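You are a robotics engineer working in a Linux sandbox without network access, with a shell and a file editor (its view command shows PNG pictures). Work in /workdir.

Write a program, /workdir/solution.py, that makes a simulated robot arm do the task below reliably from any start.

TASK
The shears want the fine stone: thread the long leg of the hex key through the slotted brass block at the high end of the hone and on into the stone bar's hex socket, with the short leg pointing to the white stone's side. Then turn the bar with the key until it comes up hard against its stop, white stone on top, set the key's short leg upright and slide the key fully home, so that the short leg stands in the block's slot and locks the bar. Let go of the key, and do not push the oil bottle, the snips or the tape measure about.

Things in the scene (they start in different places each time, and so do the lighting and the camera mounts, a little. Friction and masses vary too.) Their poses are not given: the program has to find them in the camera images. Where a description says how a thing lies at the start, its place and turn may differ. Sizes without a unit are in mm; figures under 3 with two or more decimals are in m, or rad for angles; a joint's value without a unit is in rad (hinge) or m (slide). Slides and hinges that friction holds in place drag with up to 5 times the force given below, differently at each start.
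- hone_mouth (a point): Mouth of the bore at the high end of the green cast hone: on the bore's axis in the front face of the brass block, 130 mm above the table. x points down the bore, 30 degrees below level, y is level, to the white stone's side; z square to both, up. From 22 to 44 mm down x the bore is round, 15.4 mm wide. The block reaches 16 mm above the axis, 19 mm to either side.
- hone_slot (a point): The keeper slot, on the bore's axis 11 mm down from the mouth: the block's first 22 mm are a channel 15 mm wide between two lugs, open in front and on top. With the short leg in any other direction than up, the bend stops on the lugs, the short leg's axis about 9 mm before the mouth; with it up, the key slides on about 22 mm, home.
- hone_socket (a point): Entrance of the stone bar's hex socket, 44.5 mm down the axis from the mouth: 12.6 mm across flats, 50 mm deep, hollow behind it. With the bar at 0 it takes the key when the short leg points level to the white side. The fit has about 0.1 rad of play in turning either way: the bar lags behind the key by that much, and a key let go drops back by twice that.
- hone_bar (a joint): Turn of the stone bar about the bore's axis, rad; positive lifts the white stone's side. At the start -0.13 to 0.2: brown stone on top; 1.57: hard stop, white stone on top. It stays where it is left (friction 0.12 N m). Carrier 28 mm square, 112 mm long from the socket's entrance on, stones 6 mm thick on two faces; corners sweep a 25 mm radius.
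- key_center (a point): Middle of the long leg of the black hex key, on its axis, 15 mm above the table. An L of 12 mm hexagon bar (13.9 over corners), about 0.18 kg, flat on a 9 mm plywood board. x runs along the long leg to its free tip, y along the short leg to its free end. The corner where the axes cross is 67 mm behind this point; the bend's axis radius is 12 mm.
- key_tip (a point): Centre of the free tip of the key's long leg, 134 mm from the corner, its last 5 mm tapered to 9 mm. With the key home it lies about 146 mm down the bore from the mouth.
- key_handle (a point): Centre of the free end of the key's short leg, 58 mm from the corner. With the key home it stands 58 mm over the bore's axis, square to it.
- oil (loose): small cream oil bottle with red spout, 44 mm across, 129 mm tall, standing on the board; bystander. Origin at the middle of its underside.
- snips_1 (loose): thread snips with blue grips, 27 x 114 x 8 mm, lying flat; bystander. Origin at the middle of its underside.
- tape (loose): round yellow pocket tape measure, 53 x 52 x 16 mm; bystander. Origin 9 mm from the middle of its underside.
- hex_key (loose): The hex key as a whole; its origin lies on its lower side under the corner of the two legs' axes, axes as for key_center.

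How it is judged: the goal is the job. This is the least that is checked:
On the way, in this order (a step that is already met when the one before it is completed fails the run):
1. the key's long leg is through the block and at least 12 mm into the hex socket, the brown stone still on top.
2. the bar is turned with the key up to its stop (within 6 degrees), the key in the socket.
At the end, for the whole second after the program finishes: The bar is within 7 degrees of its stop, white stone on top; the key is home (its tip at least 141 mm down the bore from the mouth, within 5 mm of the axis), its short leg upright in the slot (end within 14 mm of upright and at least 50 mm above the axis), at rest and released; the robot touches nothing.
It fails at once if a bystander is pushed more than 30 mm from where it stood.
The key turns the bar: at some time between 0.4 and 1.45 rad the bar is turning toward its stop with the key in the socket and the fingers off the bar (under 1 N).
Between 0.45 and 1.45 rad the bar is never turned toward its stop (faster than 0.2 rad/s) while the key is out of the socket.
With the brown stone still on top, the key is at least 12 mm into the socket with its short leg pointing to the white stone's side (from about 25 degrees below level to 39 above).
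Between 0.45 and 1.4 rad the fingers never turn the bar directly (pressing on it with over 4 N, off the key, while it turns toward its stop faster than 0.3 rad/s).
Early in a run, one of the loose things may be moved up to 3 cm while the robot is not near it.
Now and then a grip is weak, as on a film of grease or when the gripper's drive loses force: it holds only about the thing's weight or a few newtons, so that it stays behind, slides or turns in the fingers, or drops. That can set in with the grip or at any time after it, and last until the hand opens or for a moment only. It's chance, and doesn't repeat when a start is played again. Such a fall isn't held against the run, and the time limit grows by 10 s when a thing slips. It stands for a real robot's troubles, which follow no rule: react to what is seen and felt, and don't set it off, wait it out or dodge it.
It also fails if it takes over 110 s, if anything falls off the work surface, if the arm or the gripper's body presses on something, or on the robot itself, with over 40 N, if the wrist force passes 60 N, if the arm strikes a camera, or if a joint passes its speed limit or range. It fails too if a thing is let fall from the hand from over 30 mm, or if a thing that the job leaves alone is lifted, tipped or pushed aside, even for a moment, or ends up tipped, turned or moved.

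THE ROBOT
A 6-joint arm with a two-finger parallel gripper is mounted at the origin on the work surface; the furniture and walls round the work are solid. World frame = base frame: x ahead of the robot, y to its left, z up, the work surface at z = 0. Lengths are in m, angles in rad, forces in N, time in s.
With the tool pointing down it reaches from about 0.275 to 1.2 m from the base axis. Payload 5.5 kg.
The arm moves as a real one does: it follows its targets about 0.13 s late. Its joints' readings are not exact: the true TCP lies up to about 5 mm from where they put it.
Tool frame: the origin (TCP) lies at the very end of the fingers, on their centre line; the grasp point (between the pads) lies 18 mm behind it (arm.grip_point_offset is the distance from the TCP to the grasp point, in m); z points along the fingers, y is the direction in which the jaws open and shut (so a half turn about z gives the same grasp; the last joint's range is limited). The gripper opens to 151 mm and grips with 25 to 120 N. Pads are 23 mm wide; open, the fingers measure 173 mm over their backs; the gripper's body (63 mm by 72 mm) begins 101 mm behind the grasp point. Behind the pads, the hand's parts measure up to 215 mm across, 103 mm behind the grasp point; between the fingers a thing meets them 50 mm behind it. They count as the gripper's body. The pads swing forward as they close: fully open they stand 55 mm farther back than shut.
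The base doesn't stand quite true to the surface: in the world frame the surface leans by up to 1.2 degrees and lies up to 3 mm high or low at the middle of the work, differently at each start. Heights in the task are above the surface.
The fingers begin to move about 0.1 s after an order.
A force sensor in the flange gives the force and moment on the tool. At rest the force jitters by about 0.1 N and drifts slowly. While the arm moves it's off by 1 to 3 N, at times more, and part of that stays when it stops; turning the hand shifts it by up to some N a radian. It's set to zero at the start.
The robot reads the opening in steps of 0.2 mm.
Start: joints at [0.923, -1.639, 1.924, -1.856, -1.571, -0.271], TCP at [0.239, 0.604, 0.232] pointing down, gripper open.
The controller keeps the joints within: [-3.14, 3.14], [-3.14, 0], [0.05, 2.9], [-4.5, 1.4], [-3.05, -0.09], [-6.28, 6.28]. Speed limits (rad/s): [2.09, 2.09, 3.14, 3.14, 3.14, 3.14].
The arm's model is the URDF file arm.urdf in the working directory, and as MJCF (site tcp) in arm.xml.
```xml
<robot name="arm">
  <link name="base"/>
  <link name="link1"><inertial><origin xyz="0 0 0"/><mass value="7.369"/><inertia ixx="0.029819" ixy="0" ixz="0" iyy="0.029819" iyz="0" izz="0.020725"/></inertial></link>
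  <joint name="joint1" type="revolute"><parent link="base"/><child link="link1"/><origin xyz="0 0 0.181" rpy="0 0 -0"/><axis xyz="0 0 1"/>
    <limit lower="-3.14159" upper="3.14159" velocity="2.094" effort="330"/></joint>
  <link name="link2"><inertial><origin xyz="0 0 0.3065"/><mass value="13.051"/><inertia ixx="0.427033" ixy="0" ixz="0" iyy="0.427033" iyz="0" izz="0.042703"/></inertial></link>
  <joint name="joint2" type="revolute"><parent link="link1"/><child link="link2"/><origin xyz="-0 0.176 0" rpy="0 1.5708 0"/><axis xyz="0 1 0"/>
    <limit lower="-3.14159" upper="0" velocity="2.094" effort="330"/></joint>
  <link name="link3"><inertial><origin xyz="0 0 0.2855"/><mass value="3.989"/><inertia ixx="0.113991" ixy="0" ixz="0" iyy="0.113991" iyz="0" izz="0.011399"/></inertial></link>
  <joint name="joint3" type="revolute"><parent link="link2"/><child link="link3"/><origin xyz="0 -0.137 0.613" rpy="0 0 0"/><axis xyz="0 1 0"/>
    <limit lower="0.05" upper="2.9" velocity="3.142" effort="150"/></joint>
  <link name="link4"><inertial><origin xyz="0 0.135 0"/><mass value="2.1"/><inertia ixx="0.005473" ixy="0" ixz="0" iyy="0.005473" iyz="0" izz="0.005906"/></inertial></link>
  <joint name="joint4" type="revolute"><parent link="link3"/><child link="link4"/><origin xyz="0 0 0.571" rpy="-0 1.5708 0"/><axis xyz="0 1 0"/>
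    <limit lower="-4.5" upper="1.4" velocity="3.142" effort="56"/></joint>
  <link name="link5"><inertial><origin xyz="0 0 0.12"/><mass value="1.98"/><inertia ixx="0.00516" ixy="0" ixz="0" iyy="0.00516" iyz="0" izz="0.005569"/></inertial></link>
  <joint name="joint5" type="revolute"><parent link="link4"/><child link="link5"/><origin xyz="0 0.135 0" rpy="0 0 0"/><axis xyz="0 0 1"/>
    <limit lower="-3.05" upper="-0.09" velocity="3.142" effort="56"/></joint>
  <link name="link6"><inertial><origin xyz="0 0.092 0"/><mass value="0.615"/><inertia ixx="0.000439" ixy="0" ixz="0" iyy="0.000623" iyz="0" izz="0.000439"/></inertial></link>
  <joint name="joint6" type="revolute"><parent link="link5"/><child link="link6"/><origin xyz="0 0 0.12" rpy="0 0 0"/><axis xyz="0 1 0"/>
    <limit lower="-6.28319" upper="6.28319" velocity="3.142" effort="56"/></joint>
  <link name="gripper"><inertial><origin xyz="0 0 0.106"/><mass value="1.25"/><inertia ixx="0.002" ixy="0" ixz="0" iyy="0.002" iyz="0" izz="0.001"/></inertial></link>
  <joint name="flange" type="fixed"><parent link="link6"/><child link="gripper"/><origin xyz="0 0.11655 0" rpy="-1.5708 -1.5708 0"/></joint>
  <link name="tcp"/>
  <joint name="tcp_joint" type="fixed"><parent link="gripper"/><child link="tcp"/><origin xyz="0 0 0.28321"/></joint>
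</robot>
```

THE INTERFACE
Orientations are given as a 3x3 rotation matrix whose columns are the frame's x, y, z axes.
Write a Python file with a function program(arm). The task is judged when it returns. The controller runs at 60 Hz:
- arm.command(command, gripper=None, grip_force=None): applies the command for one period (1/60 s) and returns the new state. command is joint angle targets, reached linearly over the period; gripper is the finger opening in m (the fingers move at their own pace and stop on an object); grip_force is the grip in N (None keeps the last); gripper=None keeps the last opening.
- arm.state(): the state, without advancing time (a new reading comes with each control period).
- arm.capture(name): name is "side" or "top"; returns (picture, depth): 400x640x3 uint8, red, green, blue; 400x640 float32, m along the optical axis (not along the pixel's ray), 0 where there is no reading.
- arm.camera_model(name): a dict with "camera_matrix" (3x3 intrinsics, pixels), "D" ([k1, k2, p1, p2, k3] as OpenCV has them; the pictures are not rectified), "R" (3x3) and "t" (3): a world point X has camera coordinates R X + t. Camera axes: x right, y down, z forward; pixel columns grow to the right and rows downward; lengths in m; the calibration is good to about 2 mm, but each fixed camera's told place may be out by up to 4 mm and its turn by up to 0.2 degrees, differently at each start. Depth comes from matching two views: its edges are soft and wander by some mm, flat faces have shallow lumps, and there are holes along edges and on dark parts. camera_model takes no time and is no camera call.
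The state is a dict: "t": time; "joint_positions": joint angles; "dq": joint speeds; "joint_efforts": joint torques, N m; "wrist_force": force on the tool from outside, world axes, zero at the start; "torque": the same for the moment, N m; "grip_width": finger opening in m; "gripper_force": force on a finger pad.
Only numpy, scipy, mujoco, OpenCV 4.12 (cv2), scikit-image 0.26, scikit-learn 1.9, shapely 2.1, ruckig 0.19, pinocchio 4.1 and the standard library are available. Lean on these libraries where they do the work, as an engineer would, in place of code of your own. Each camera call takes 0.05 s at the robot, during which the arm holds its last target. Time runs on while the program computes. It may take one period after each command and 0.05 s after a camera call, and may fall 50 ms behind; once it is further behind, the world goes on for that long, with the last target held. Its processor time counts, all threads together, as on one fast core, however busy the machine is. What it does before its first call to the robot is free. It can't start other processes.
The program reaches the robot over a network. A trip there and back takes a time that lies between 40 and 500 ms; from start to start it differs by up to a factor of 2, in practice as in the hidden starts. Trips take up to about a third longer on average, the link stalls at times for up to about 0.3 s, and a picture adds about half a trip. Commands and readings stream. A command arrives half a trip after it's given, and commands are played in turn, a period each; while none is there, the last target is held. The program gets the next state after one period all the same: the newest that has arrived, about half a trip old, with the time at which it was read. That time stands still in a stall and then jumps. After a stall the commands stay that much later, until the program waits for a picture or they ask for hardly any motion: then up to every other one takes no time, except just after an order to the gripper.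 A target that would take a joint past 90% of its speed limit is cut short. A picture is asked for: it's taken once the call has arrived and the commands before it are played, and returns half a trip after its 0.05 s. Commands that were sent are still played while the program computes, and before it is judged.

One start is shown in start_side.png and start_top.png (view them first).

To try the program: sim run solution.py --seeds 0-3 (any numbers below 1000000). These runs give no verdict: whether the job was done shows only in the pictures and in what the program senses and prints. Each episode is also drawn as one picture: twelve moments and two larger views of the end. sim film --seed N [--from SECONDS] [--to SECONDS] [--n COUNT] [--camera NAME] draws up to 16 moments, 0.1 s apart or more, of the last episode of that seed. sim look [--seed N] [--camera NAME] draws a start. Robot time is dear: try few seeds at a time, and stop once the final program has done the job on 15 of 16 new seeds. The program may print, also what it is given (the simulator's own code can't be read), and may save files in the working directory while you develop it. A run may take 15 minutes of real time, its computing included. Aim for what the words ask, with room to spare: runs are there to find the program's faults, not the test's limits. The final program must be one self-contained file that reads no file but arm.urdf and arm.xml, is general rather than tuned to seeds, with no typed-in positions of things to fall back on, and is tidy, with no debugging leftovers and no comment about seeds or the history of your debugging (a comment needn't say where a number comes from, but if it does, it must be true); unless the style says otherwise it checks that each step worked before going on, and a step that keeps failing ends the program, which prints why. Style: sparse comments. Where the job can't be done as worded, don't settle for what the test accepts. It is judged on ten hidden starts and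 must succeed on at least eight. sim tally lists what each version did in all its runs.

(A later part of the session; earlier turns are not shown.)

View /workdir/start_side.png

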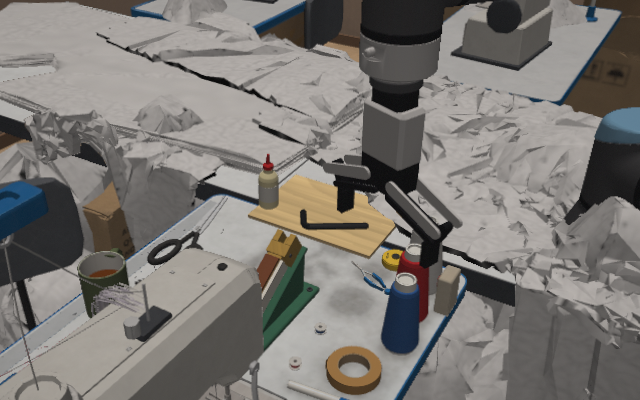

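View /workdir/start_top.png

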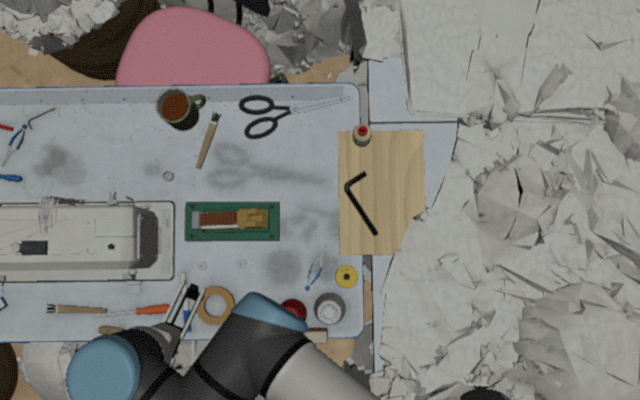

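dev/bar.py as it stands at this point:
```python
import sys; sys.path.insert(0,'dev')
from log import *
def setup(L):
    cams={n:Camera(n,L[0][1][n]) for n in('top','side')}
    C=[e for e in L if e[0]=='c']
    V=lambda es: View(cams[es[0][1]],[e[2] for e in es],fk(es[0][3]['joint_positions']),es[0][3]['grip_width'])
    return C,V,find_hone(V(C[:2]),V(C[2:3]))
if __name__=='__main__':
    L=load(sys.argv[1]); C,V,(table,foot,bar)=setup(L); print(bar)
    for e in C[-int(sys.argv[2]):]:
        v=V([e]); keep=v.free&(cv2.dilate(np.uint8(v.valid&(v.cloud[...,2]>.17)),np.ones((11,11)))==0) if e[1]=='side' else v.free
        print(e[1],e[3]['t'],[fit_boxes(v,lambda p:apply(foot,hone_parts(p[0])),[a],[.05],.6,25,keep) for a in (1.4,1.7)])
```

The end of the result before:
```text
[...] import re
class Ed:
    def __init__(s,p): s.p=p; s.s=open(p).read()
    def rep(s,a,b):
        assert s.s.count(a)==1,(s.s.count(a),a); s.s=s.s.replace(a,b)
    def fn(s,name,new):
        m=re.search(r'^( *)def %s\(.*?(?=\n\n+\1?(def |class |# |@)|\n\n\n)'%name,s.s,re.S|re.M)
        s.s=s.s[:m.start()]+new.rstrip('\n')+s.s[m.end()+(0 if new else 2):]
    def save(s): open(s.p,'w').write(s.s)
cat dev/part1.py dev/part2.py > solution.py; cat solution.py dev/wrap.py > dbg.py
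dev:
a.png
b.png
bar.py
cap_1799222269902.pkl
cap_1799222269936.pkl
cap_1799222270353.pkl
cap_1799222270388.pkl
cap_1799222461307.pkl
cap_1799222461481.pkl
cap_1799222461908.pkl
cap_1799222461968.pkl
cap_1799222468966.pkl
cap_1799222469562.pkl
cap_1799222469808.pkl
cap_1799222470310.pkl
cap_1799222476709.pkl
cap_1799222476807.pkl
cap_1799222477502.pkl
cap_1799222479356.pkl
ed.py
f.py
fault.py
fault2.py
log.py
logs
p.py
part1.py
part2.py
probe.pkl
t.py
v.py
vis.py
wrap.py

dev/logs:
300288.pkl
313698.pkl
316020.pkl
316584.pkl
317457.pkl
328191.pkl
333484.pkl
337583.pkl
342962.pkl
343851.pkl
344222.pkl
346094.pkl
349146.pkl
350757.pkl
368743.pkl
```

```bash
cd /workdir && cat dev/log.py; cat > dev/ob.py <<'E'
import sys; sys.path.insert(0,'dev')
from bar import *
out=[]
for id in sys.argv[1:]:
    L=load(id); C,V,(table,foot,bar)=setup(L)
    print(id,[(e[1],round(e[3]['t'],1)) for e in C][:14])
    for e in [e for e in C[3:] if e[1]=='top'][:2]:
        top=V([e]); key=find_lying_key(top,table,foot[:3,3])
        im=np.uint8(top.image)[...,::-1].copy()
        c=top.camera.project((key if key is not None else foot)[:3,3])
        S=3; im=cv2.resize(im,None,fx=S,fy=S,interpolation=cv2.INTER_CUBIC)
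        if key is not None:
            oil=find_oil(top,table,key[:3,3]); tall,low=find_obstacles(top,table,key[:3,3])
            print(' oil in key',None if oil is None else apply(inv(key),oil))
            j=Job.__new__(Job); print(' grip',j.choose_grip(key,oil,tall,low))
            for P,col in((tall,(0,0,255)),(low,(255,0,255))):
                for u in top.camera.project(P): cv2.circle(im,tuple(np.int32((u+.5)*S)),1,col,-1)
        x,y=np.int32(c*S); x=max(x,330);y=max(y,260)
        cr=np.zeros((520,660,3),np.uint8); k=im[y-260:y+260,x-330:x+330]; cr[:k.shape[0],:k.shape[1]]=k; out.append(cr)
cv2.imwrite('dev/a.png',np.vstack([np.hstack(out[i:i+2]) for i in range(0,len(out),2)]))
E
python3 dev/ob.py 368743 300288 349146
```

View /workdir/dev/a.png

```text
import sys; sys.path.insert(0,'.')
import pickle,numpy as np,cv2,mujoco
from solution import *
np.set_printoptions(suppress=True,linewidth=200,precision=3)
m=mujoco.MjModel.from_xml_path('arm.xml'); d=mujoco.MjData(m)
def fk(q):
    d.qpos[:]=q; mujoco.mj_kinematics(m,d); T=shift(*d.site_xpos[0]); T[:3,:3]=d.site_xmat[0].reshape(3,3); return T
def load(n):
    f=open('dev/logs/%s.pkl'%n,'rb'); o=[]
    while True:
        try:o.append(pickle.load(f))
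        except Exception: return o
def crops(L,centre=None,first=0):
    cams={n:Camera(n,L[0][1][n]) for n in('top','side')}; T=[]
    for e in [e for e in L if e[0]=='c'][first:]:
        P=fk(e[3]['joint_positions']); u=np.int32(cams[e[1]].project(P[:3,3] if centre is None else centre))
        im=cv2.getRectSubPix(e[2][0][...,::-1].copy(),(150,150),(float(u[0]),float(u[1])))
        im=cv2.resize(cv2.convertScaleAbs(im,alpha=1.4),None,fx=3,fy=3,interpolation=cv2.INTER_CUBIC); cv2.putText(im,'%.1f'%e[3]['t'],(5,20),0,.7,(0,0,255),2); T.append(im)
    T+=[T[0]*0]*(-len(T)%4)
    cv2.imwrite('dev/a.png',np.vstack([np.hstack(T[i:i+4]) for i in range(0,len(T),4)]))
if __name__=='__main__':
    L=load(sys.argv[1])
    if len(sys.argv)>3:
        S=[e for e in L if e[0]=='s' and float(sys.argv[2])<=e[3]['t']<=float(sys.argv[3])]
        for e in S[::int(sys.argv[4])]:
            s=e[3]; A=fk(s['joint_positions']); print('%.2f'%s['t'],(A[:3,3]*1e3).round(1),(apply(inv(A),fk(e[1])[:3,3])*1e3).round(1),(s['wrist_force']@A[:3,:3]).round(1),(s['torque']@A[:3,:3]).round(2),round(s['grip_width']*1e3,1),round(s['gripper_force']))
    else: crops(L,first=int(sys.argv[2]))
368743 [('top', 0.3), ('top', 0.6), ('side', 0.9), ('top', 1.7), ('side', 4.9), ('top', 7.5), ('side', 9.7), ('side', 11.6), ('top', 28.9), ('side', 29.2), ('top', 39.7), ('top', 40.0), ('side', 42.0), ('side', 50.9)]
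 oil in key [ 0.079 -0.077 -0.006]
 grip (0.034, 0.04, array([-0.967, -0.254,  0.007]))
 oil in key [ 0.06  -0.061 -0.006]
 grip (0.116, 0.04, array([-0.967, -0.254,  0.007]))
300288 [('top', 0.3), ('top', 0.6), ('side', 1.1), ('top', 2.0), ('side', 5.5), ('top', 8.6), ('side', 11.3), ('side', 13.0), ('top', 31.5), ('side', 31.9), ('top', 44.5), ('top', 44.9), ('side', 46.8), ('side', 56.6)]
 oil in key [ 0.011 -0.082 -0.006]
 grip (0.05, 0.04, array([-0.759, -0.651, -0.014]))
 oil in key [ 0.035 -0.069 -0.006]
 grip (0.088, 0.04, array([-0.759, -0.651, -0.014]))
349146 [('top', 0.3), ('top', 0.5), ('side', 0.9), ('top', 1.6), ('side', 5.0), ('side', 6.6), ('side', 8.1), ('side', 10.6), ('top', 13.7)]
 oil in key [ 0.229 -0.064 -0.006]
 grip (0.042, 0.04, array([ 0.811, -0.585, -0.003]))
```

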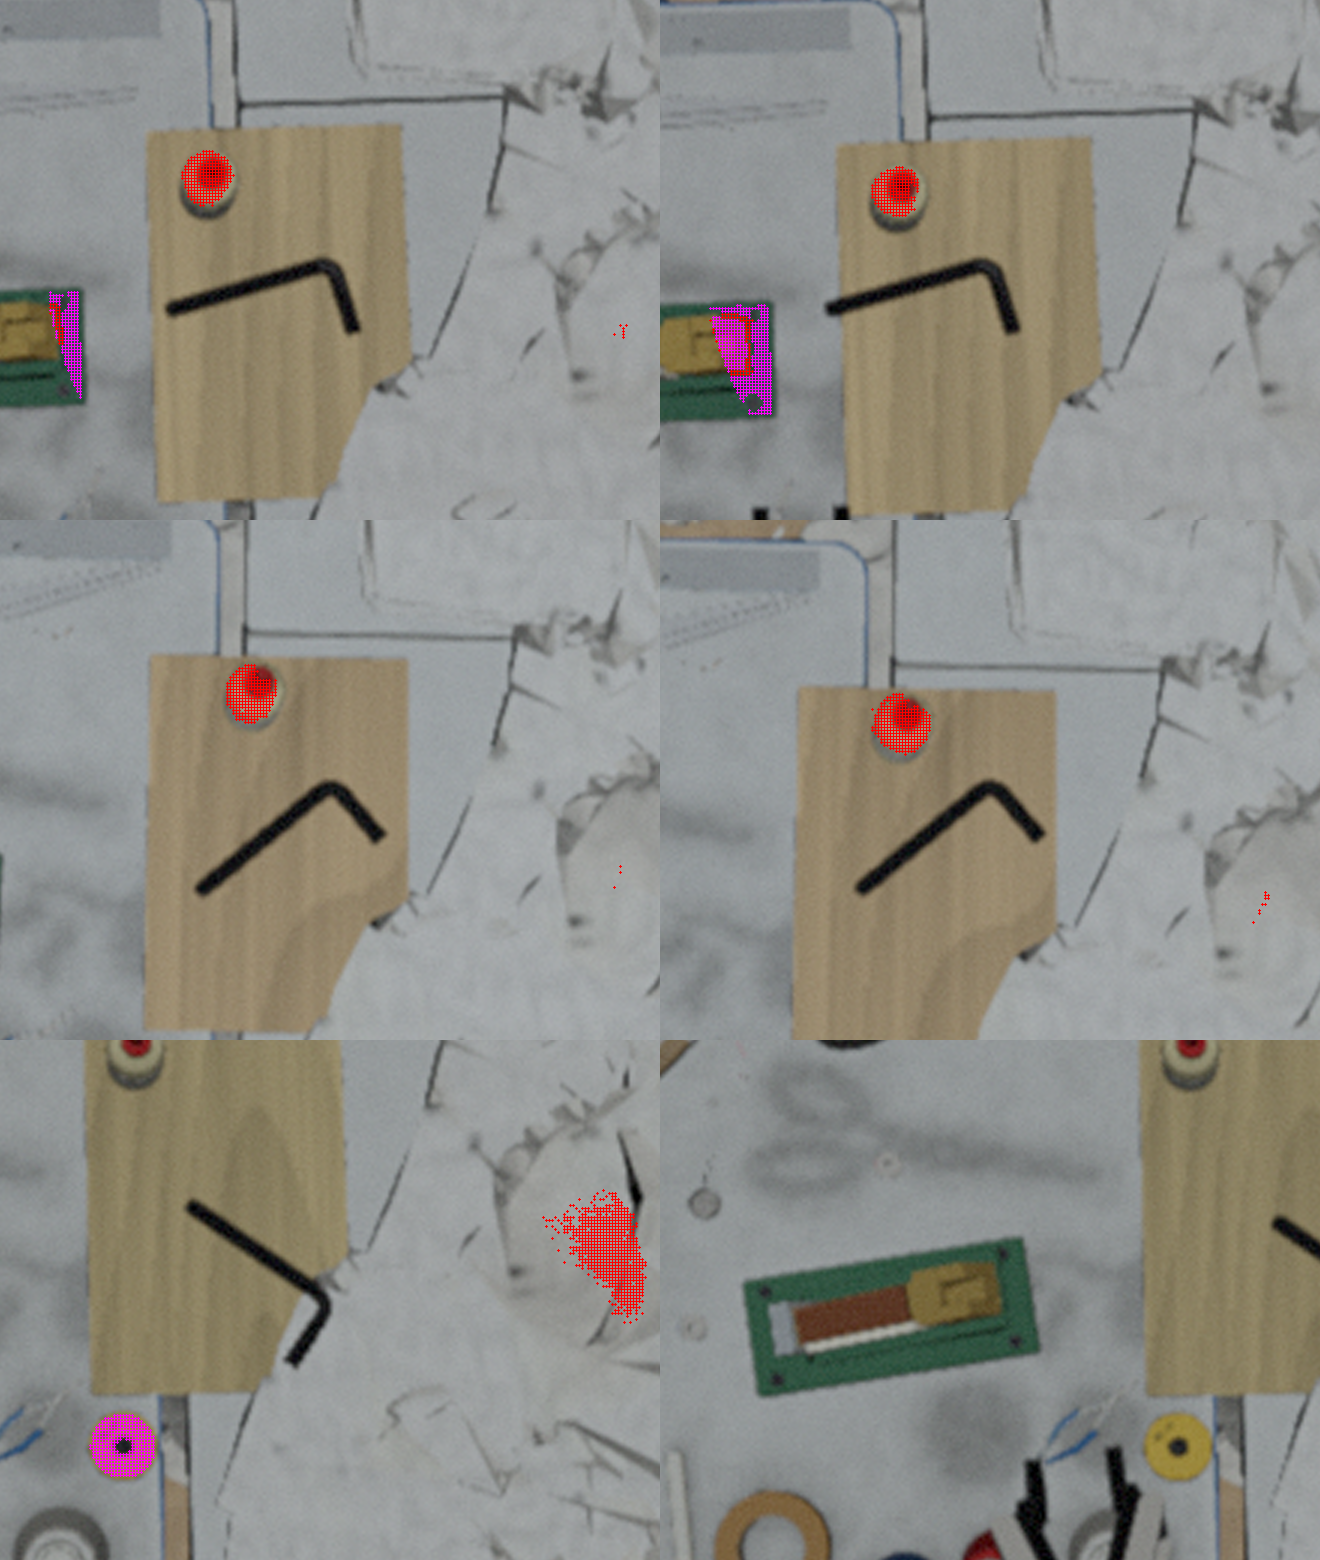

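```bash
cd /workdir && cat > dev/cl.py <<'E'
import sys; sys.path.insert(0,'dev')
from bar import *
L=load('349146'); C,V,(table,foot,bar)=setup(L)
key=find_lying_key(V(C[3:4]),table,foot[:3,3])
rows=[]
for e in C[3:]:
    v=V([e]); c=v.camera.project(apply(key,[.04,0,0])); c=(float(c[0]),float(c[1]))
    h=apply(inv(table),v.cloud)[...,2]*1e3
    col=cv2.applyColorMap(np.uint8(np.clip(h/35,0,1)*255),cv2.COLORMAP_JET); col[~v.valid]=0
    im=np.uint8(v.image)[...,::-1].copy(); im[~v.free]//=2
    rows.append(np.vstack([cv2.resize(cv2.getRectSubPix(x,(110,110),c),None,fx=3,fy=3,interpolation=cv2.INTER_CUBIC) for x in(im,col)]))
cv2.imwrite('dev/a.png',np.hstack(rows))
E
python3 dev/cl.py
```

View /workdir/dev/a.png

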